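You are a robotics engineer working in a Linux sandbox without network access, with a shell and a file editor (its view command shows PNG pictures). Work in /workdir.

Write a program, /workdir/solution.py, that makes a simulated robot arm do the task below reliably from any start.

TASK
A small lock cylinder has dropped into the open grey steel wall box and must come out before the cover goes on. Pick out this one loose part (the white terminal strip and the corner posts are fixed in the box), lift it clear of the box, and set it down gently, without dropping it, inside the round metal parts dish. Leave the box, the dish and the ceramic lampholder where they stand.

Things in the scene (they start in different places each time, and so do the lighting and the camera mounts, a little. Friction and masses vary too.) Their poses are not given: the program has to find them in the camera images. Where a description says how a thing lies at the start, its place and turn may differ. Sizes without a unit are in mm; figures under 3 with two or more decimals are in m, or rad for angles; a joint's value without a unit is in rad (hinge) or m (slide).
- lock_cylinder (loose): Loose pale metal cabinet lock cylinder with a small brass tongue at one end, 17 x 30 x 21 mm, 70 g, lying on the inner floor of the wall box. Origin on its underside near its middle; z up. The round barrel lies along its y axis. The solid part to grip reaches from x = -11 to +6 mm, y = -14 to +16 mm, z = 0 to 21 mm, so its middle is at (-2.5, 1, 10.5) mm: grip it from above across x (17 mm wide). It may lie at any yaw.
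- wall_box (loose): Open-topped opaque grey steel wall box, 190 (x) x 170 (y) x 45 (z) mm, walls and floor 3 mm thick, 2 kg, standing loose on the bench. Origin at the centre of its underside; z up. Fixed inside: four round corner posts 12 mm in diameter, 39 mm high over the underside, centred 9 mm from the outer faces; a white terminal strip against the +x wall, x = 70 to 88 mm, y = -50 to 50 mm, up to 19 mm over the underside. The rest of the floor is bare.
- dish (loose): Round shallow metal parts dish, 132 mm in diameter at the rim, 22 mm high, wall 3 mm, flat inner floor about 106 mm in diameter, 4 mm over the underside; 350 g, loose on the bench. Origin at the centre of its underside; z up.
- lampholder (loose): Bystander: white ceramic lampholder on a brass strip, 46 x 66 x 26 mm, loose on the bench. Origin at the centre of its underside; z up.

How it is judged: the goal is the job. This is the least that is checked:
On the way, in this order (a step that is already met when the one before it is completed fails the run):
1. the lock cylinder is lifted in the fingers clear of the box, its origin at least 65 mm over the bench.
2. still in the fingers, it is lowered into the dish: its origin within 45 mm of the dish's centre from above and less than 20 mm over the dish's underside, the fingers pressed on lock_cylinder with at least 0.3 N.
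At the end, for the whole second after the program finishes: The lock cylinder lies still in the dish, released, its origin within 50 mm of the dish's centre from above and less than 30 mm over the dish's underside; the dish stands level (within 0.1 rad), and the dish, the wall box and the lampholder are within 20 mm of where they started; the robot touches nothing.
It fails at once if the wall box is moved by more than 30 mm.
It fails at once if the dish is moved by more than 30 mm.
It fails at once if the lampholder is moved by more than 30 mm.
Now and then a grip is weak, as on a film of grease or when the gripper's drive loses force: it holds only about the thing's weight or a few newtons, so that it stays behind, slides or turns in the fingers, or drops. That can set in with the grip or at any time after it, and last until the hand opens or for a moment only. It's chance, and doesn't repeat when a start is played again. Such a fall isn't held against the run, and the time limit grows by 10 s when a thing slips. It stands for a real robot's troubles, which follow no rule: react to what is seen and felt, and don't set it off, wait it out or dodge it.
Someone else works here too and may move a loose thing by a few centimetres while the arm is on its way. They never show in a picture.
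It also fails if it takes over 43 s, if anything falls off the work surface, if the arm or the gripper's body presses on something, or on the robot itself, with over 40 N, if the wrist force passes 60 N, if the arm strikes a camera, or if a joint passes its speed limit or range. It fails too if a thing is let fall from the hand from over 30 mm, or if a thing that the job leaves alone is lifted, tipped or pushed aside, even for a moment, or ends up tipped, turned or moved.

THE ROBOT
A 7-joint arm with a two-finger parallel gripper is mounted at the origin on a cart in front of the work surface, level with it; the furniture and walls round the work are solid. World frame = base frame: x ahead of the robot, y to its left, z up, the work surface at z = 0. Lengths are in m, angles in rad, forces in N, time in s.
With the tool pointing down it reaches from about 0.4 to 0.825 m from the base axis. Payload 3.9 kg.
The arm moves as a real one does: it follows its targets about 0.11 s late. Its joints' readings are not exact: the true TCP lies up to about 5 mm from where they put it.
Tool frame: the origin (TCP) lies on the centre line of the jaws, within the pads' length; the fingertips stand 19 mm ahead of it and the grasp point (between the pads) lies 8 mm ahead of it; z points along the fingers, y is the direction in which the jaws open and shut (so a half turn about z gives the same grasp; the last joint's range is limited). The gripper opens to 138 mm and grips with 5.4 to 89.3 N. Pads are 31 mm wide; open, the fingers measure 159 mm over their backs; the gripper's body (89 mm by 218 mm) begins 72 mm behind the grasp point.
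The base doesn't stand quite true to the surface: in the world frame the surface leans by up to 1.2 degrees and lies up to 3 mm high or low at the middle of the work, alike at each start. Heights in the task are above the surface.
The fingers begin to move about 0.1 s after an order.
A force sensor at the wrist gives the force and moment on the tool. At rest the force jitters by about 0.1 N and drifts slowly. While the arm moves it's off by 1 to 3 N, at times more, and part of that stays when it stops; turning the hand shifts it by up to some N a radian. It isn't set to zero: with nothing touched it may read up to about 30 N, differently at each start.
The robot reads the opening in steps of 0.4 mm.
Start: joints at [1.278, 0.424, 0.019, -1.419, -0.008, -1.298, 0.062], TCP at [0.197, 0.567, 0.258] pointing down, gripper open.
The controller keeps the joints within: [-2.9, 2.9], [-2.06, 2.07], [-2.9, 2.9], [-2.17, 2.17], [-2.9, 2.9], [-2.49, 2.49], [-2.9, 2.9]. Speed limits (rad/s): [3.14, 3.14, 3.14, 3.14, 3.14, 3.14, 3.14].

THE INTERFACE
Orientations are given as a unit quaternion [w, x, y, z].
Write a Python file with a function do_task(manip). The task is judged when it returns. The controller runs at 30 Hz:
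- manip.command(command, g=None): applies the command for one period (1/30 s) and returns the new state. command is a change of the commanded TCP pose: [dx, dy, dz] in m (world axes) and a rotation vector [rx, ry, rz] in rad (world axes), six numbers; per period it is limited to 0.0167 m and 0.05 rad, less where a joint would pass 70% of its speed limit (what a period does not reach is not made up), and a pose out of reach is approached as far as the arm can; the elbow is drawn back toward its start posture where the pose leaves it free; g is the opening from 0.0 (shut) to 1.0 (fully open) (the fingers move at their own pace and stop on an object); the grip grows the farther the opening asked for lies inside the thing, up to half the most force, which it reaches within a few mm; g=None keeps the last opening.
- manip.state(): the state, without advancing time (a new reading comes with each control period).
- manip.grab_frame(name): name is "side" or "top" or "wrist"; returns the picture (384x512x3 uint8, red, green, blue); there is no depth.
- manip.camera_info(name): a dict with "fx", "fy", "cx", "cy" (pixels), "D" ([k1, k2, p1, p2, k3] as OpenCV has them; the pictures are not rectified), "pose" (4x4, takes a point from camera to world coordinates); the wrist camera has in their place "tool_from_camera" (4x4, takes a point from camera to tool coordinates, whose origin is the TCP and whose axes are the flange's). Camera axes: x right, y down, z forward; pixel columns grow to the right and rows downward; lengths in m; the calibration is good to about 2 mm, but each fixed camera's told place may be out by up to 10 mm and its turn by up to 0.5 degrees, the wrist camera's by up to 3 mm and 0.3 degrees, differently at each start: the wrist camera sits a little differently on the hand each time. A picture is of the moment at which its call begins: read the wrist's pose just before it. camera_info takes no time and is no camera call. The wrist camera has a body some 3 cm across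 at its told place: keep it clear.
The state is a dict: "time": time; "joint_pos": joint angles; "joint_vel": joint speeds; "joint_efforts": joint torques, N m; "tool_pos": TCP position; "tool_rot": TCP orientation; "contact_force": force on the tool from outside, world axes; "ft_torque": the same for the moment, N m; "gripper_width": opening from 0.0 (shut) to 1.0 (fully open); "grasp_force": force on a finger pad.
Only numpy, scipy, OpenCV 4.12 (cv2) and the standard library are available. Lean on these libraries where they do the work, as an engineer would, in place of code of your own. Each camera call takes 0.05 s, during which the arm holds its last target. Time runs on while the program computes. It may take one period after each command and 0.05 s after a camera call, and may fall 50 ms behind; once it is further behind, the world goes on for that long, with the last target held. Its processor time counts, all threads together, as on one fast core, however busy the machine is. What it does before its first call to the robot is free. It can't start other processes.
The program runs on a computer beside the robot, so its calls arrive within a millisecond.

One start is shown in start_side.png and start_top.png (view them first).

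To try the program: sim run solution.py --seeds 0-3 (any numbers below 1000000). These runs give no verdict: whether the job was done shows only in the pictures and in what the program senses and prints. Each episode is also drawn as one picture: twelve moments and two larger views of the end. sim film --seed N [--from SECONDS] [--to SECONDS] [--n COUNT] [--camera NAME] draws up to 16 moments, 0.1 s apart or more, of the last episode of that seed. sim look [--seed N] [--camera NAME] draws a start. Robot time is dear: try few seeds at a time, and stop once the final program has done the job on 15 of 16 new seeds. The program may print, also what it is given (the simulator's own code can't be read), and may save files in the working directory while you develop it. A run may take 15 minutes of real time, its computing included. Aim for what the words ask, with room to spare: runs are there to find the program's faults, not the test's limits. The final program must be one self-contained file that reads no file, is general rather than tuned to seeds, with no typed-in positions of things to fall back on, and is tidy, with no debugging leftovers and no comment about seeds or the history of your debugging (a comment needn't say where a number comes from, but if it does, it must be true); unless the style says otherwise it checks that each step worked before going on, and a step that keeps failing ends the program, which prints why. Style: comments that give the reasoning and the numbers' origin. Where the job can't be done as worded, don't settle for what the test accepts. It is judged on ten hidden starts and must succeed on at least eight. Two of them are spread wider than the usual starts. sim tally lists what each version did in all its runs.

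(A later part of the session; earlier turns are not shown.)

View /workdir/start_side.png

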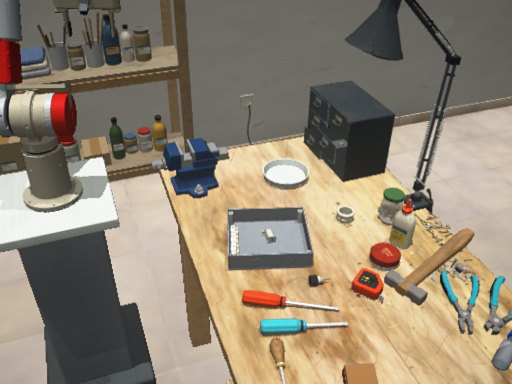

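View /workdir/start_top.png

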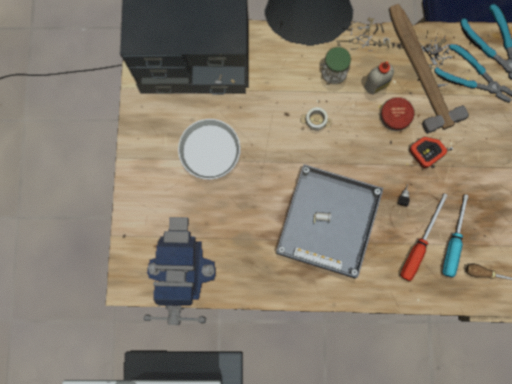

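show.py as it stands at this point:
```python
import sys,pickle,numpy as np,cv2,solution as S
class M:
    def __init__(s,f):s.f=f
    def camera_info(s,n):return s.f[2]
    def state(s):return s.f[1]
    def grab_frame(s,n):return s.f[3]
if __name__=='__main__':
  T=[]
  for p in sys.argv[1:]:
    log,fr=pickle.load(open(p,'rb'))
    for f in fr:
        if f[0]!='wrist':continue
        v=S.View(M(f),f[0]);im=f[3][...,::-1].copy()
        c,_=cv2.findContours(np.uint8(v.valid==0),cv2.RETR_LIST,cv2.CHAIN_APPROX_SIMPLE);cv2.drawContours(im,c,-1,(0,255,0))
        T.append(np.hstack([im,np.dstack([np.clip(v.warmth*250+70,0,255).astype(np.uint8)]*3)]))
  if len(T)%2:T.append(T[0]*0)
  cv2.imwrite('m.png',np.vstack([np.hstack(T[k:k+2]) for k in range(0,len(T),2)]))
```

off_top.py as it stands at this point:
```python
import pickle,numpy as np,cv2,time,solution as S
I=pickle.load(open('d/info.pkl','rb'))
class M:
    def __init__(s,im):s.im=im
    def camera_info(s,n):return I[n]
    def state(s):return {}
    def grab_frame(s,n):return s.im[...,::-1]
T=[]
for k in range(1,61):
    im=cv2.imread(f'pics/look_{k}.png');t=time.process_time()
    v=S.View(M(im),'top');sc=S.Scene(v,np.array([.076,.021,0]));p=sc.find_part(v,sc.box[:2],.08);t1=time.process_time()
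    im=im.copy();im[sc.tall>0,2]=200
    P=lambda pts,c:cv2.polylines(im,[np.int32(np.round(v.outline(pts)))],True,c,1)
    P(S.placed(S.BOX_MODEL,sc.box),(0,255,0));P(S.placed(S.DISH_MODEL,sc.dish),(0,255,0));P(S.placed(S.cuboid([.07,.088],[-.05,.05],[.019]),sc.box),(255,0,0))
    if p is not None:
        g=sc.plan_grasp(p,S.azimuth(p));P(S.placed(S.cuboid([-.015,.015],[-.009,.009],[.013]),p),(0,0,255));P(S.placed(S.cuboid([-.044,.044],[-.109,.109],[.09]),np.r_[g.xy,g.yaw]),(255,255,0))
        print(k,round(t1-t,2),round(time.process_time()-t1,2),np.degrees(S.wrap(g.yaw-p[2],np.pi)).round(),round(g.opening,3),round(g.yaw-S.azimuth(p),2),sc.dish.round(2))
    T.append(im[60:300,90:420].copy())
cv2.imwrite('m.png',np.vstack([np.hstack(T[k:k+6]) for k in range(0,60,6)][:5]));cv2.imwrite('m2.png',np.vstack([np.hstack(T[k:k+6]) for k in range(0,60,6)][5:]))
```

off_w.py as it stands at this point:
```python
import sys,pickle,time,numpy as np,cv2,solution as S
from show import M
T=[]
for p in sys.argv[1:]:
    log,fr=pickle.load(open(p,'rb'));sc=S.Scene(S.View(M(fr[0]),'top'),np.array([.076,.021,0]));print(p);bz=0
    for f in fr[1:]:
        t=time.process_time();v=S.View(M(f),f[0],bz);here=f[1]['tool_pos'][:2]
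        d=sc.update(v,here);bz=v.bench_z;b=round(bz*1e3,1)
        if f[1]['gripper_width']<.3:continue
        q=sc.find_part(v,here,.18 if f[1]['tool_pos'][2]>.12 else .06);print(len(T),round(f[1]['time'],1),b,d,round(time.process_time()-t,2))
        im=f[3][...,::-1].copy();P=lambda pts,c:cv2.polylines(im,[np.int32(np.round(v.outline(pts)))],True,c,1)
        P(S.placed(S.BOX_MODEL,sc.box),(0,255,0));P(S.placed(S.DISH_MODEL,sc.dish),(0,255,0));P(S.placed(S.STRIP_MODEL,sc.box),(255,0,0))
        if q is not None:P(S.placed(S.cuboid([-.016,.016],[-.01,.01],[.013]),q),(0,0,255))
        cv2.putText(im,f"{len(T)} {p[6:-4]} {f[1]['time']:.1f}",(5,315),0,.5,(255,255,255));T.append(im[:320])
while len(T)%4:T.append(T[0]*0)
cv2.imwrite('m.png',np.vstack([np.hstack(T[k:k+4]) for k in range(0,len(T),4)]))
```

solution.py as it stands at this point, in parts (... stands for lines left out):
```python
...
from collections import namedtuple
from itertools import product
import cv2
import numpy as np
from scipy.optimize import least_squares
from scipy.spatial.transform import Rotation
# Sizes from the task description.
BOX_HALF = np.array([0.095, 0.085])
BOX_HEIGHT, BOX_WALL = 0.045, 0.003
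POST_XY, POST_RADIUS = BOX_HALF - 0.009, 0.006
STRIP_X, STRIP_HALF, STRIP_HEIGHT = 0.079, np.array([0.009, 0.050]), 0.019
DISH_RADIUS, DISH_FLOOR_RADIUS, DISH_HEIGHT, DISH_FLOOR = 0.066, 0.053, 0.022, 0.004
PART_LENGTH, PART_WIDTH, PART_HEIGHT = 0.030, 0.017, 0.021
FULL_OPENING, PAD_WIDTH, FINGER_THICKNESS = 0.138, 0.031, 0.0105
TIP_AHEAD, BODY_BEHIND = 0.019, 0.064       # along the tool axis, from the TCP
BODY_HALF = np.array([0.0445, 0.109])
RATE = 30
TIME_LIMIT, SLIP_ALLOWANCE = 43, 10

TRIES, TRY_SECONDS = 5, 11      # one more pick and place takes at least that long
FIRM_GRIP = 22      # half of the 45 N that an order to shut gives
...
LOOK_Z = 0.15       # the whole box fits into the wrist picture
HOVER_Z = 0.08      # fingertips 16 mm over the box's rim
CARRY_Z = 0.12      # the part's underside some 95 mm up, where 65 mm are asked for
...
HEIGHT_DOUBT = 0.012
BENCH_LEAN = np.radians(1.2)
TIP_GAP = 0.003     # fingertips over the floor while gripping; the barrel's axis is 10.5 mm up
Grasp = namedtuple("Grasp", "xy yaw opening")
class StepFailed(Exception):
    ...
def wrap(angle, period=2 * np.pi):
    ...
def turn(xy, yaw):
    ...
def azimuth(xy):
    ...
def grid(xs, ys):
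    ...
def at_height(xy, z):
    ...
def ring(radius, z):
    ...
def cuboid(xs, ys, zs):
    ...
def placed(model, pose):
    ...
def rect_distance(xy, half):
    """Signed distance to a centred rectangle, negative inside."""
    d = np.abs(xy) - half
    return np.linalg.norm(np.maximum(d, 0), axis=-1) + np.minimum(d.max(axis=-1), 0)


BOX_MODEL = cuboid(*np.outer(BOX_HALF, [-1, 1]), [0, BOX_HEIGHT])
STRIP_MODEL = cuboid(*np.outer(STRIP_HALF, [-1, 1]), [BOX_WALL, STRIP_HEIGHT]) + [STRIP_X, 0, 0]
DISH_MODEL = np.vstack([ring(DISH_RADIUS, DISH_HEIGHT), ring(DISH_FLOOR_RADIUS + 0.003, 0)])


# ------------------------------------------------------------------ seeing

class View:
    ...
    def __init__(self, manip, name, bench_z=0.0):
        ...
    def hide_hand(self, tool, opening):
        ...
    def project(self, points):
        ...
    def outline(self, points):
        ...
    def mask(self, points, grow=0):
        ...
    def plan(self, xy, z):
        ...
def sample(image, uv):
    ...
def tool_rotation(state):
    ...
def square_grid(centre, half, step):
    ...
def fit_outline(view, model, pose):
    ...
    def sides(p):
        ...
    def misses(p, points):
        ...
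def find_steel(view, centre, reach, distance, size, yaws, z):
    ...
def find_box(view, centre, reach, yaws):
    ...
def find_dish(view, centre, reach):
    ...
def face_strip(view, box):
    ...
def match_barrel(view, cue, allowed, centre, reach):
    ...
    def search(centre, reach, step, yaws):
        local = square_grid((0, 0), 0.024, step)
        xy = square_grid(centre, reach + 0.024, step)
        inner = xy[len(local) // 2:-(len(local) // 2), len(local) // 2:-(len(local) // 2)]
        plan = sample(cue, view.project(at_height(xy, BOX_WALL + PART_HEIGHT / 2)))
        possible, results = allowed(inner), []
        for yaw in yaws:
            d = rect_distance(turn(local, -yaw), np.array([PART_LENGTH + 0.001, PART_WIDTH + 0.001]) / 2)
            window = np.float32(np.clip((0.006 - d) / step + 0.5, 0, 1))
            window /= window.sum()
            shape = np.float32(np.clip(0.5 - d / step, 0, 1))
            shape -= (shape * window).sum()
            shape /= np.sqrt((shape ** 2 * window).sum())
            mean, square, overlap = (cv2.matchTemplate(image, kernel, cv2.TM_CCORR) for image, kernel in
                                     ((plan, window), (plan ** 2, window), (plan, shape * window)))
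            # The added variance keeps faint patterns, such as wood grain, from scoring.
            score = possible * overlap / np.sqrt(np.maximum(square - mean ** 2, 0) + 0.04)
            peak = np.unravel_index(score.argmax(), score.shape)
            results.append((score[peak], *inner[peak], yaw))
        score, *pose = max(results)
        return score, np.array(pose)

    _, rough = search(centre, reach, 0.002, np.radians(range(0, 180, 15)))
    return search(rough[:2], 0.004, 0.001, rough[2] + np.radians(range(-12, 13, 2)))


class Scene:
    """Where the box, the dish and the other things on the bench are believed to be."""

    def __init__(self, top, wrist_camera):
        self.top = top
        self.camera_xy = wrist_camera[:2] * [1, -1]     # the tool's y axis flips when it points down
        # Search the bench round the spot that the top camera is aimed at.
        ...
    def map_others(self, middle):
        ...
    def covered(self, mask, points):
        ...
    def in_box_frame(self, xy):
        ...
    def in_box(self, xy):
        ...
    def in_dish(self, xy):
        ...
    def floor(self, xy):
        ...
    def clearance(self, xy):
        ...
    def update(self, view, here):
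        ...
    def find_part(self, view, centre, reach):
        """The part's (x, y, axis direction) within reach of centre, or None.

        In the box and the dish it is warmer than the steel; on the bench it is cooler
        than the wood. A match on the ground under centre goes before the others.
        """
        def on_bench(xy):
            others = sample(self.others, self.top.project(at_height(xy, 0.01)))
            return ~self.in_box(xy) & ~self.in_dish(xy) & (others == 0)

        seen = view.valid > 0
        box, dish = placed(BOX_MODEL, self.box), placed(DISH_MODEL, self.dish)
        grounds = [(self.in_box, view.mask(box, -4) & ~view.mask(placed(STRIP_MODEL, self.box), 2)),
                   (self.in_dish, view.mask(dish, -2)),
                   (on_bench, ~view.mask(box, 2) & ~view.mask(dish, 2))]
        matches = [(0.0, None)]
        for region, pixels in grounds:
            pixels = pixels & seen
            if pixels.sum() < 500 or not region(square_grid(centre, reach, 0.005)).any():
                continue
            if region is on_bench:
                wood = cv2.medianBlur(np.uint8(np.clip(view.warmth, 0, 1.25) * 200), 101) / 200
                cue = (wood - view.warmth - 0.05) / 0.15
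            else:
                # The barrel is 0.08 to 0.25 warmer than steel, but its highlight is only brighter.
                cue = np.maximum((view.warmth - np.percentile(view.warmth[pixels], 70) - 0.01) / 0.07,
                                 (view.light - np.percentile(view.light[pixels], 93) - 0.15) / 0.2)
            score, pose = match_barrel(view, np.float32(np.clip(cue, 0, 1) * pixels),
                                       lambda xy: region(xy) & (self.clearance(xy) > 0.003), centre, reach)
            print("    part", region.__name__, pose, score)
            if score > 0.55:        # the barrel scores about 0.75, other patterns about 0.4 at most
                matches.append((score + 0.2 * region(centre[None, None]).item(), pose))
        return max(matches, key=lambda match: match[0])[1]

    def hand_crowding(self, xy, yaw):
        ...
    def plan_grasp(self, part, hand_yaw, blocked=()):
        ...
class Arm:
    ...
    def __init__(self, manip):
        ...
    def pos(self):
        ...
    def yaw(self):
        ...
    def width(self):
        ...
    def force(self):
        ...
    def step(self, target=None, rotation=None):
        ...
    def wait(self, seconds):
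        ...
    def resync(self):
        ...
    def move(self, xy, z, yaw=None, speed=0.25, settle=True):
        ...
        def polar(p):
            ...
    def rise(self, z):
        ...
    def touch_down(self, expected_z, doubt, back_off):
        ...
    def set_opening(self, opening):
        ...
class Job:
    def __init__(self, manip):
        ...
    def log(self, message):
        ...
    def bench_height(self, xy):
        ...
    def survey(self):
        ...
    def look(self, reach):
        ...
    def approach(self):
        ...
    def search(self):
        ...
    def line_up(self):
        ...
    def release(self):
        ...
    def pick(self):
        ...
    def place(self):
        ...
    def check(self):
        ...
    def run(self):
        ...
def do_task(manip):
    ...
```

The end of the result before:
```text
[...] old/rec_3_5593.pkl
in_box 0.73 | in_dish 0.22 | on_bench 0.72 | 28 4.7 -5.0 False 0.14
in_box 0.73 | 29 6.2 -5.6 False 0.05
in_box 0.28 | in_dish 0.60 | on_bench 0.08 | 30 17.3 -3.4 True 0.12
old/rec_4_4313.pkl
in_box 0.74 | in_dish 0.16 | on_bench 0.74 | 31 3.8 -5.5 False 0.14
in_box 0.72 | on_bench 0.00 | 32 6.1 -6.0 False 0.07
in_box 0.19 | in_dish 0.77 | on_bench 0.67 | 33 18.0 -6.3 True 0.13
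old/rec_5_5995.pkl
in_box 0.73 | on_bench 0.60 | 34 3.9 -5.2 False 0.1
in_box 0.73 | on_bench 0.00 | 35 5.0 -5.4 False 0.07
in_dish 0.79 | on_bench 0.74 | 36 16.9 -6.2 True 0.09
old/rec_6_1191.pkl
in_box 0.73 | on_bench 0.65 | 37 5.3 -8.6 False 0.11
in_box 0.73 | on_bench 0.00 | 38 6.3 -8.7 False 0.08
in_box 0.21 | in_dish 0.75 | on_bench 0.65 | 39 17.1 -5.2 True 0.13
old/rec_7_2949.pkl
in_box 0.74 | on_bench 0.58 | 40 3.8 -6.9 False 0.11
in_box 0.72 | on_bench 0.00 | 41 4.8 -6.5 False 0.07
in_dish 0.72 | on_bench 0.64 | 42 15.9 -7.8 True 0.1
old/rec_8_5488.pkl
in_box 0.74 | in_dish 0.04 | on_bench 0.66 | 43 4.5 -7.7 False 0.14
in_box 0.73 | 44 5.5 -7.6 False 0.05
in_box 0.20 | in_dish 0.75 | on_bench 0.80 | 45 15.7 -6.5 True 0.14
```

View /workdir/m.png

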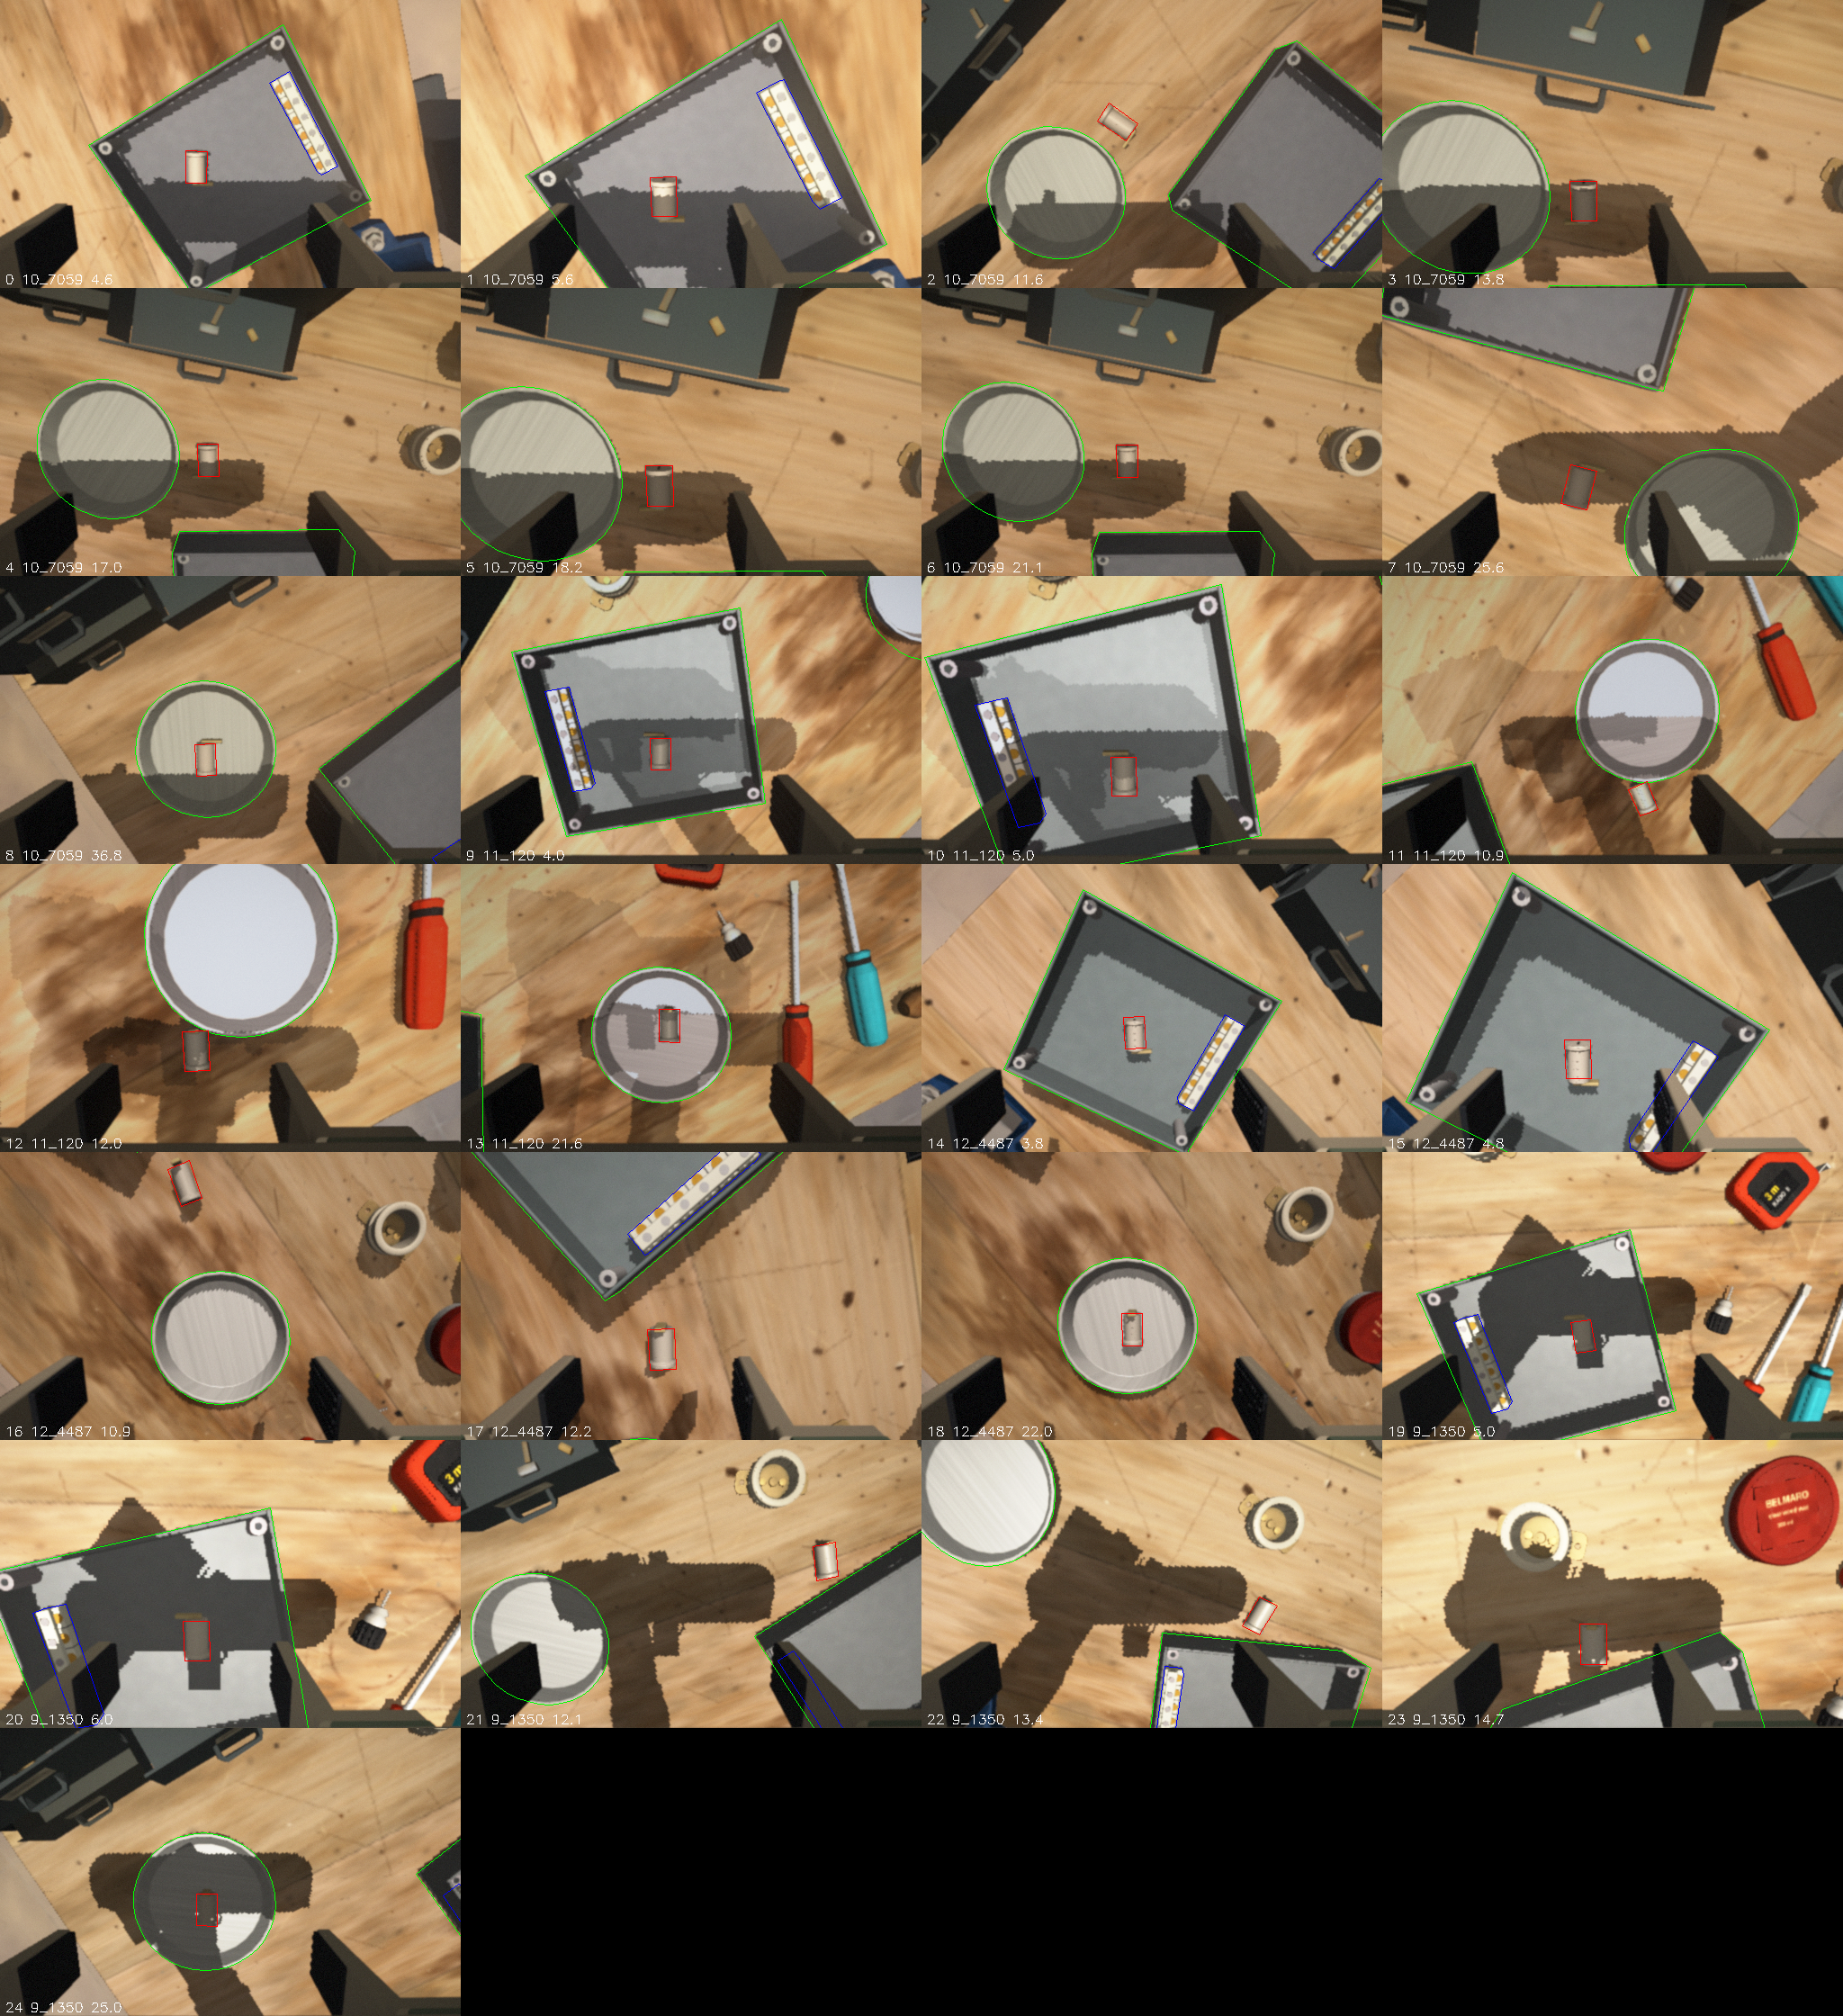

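```bash
cd /workdir; python3 - <<'E'
s=open('solution.py').read()
s=s.replace('''        grounds = [(self.in_box, view.mask(box, -4) & ~view.mask(placed(STRIP_MODEL, self.box), 2)),''','''        opening, strip = placed(BOX_OPENING, self.box), placed(STRIP_MODEL, self.box)
        grounds = [(self.in_box, view.mask(opening, -1) & ~view.mask(strip, 2)),''')
s=s.replace("STRIP_MODEL = ","BOX_OPENING = cuboid(*np.outer(BOX_HALF - BOX_WALL, [-1, 1]), [BOX_HEIGHT])\nSTRIP_MODEL = ",1)
open('solution.py','w').write(s)
E
cat > off_c.py <<'E'
import sys,pickle,numpy as np,cv2,solution as S,io,contextlib
from show import M
T=[];mb=S.match_barrel
def spy(view,cue,allowed,c,r):
    sc,p=mb(view,cue,allowed,c,r)
    if sc>.45:
        uv=view.project(S.at_height(S.square_grid(p[:2],.035,.0006),.013))
        a=S.sample(cur[...,::-1].copy(),uv);b=np.dstack([np.uint8(S.sample(cue,uv)*255)]*3)
        w=np.median(S.sample(view.warmth,uv)[50:68,50:68])
        cv2.putText(b,f'{sc:.2f} w{w:.2f}',(0,12),0,.45,(0,0,255));cv2.putText(b,f'd{np.linalg.norm(p[:2]-c):.2f}',(0,112),0,.45,(0,0,255));T.append(np.vstack([a,b]))
    return sc,p
for p in sys.argv[1:]:
    S.match_barrel=mb
    log,fr=pickle.load(open(p,'rb'));sc=S.Scene(S.View(M(fr[0]),'top'),np.array([.076,.021,0]));bz=0
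    S.match_barrel=spy
    for f in fr[1:]:
        cur=f[3];v=S.View(M(f),f[0],bz);here=f[1]['tool_pos'][:2];sc.update(v,here);bz=v.bench_z
        if f[1]['gripper_width']<.9:continue
        with contextlib.redirect_stdout(io.StringIO()):sc.find_part(v,here,.18)
while len(T)%16:T.append(T[0]*0)
cv2.imwrite('m.png',np.vstack([np.hstack(T[k:k+16]) for k in range(0,len(T),16)]))
E
python3 off_c.py d/rec_* old/rec_*
```

View /workdir/m.png

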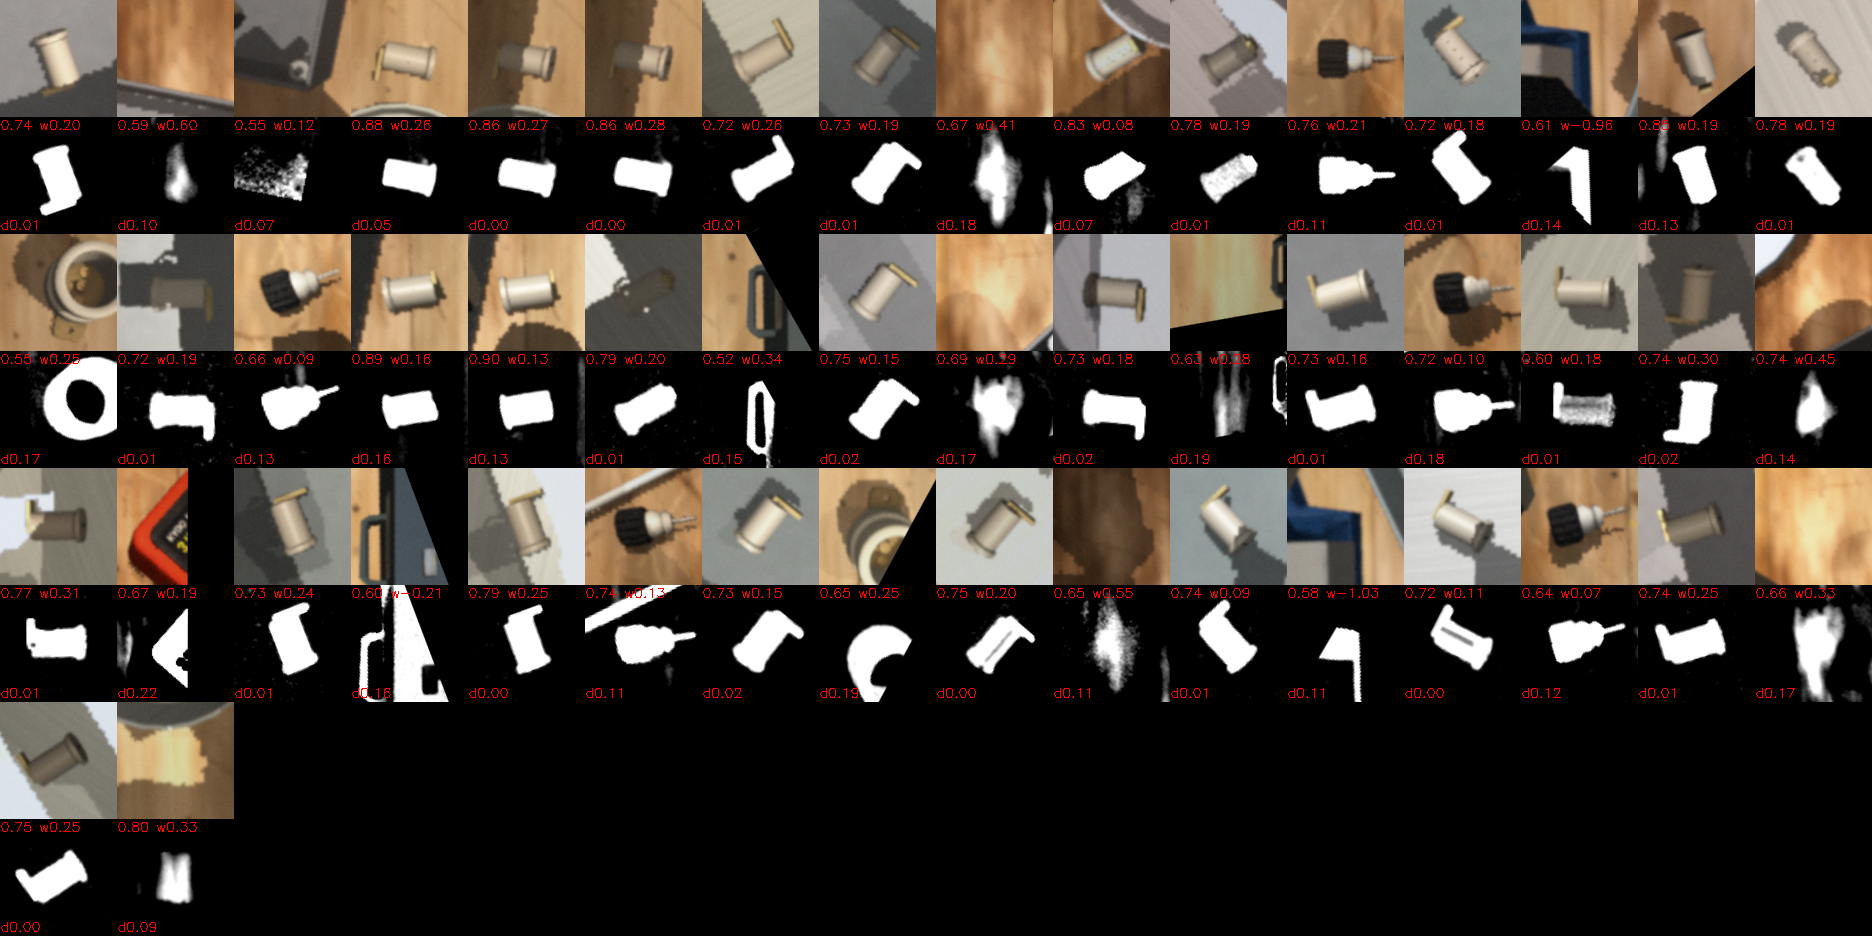

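```bash
cd /workdir; python3 - <<'E'
s=open('solution.py').read()
def between(a,b,new):
    global s
    i=s.index(a);j=s.index(b,i) if b else len(s);s=s[:i]+new+s[j:]
def rep(a,b):
    global s
    assert s.count(a)==1,(a,s.count(a));s=s.replace(a,b)
rep('''class Scene:''','''def edge_step(view, pose):
    """How much warmer the barrel's long sides are just inside than just outside."""
    along = np.linspace(-0.4, 0.4, 12) * PART_LENGTH
    inside, outside = (view.plan(turn(grid(along, [-half, half]), pose[2]) + pose[:2], PART_AXIS_Z)[0]
                       for half in (PART_WIDTH / 2 - 0.002, PART_WIDTH / 2 + 0.002))
    return np.median(inside - outside)


class Scene:''')
rep("at_height(xy, BOX_WALL + PART_HEIGHT / 2)","at_height(xy, PART_AXIS_Z)")
rep("FULL_OPENING, PAD","PART_AXIS_Z = BOX_WALL + PART_HEIGHT / 2\nFULL_OPENING, PAD")
rep('''        def on_bench(xy):
            others = sample(self.others, self.top.project(at_height(xy, 0.01)))
            return ~self.in_box(xy) & ~self.in_dish(xy) & (others == 0)
''','''        # What lay on the bench at the start is not the part (14 mm for the top camera's error).
        others = cv2.dilate(self.others, np.ones((15, 15), np.uint8))

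        def on_bench(xy):
            taken = sample(others, self.top.project(at_height(xy, PART_AXIS_Z))) > 0
            return ~(self.in_box(xy) | self.in_dish(xy) | taken)
''')
rep("- 0.01) / 0.07","- 0.01) / 0.06")
between('            print("    part"','                matches.append','''            step = edge_step(view, pose)
            print("    part", region.__name__, pose, step, score)
            # The barrel scores 0.6 to 0.9. Pale patches of wood can too, but have soft edges.
            if (score > 0.7 and step < -0.1) if region is on_bench else (score > 0.5 and step > 0.03):
''')
open('solution.py','w').write(s)
E
python3 off_top.py | grep -a in_box | awk '{print $(NF-1),$NF}' | sort | head -4;python3 off_w.py d/rec_* old/rec_* | sed 's/\[.*\]//' | tr -s ' ' | awk '/part/{if($4>.4)printf "%s %.2f %.2f | ",$2,$4,$3;next}{print $1}'
```

```text
0.04670757 0.4830004
0.05924552 0.6148561
0.059699833 0.64352816
0.068929076 0.6784852
d/rec_10_7059.pkl
in_box 0.74 0.18 | on_bench 0.59 -0.08 | 0
in_box 0.71 0.19 | 1
in_box 0.57 0.01 | on_bench 0.88 -0.25 | 2
on_bench 0.83 -0.31 | 3
on_bench 0.86 -0.28 | 4
on_bench 0.83 -0.31 | 5
on_bench 0.86 -0.29 | 6
on_bench 0.87 -0.27 | 7
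in_dish 0.72 0.11 | 8
d/rec_11_120.pkl
in_box 0.73 0.18 | on_bench 0.67 -0.10 | 9
in_box 0.73 0.18 | 10
on_bench 0.83 -0.51 | 11
on_bench 0.85 -0.46 | 12
in_dish 0.79 0.08 | on_bench 0.68 -0.06 | 13
d/rec_12_4487.pkl
in_box 0.72 0.21 | on_bench 0.44 -0.03 | 14
in_box 0.72 0.21 | 15
on_bench 0.85 -0.44 | 16
on_bench 0.82 -0.42 | 17
in_dish 0.78 0.10 | on_bench 0.55 -0.21 | 18
d/rec_9_1350.pkl
in_box 0.72 0.13 | on_bench 0.53 -0.09 | 19
in_box 0.72 0.14 | 20
on_bench 0.89 -0.31 | 21
on_bench 0.90 -0.30 | 22
on_bench 0.84 -0.29 | 23
in_dish 0.79 0.10 | 24
old/rec_2_5914.pkl
in_box 0.75 0.15 | on_bench 0.69 -0.10 | 25
in_box 0.73 0.15 | 26
in_dish 0.73 0.19 | on_bench 0.63 -0.06 | 27
old/rec_3_5593.pkl
in_box 0.72 0.13 | on_bench 0.50 -0.07 | 28
in_box 0.72 0.16 | 29
in_dish 0.63 0.07 | 30
old/rec_4_4313.pkl
in_box 0.73 0.17 | on_bench 0.74 -0.09 | 31
in_box 0.72 0.17 | 32
in_dish 0.77 0.14 | on_bench 0.66 -0.10 | 33
old/rec_5_5995.pkl
in_box 0.72 0.21 | on_bench 0.50 -0.16 | 34
in_box 0.72 0.22 | 35
in_dish 0.79 0.16 | on_bench 0.65 -0.06 | 36
old/rec_6_1191.pkl
in_box 0.72 0.17 | on_bench 0.42 -0.15 | 37
in_box 0.73 0.16 | 38
in_dish 0.76 0.12 | on_bench 0.65 -0.05 | 39
old/rec_7_2949.pkl
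in_box 0.73 0.17 | 40
in_box 0.72 0.17 | 41
in_dish 0.73 0.11 | on_bench 0.62 -0.05 | 42
old/rec_8_5488.pkl
in_box 0.74 0.19 | on_bench 0.66 -0.12 | 43
in_box 0.73 0.19 | 44
in_dish 0.75 0.13 | on_bench 0.80 -0.12 | 45
```

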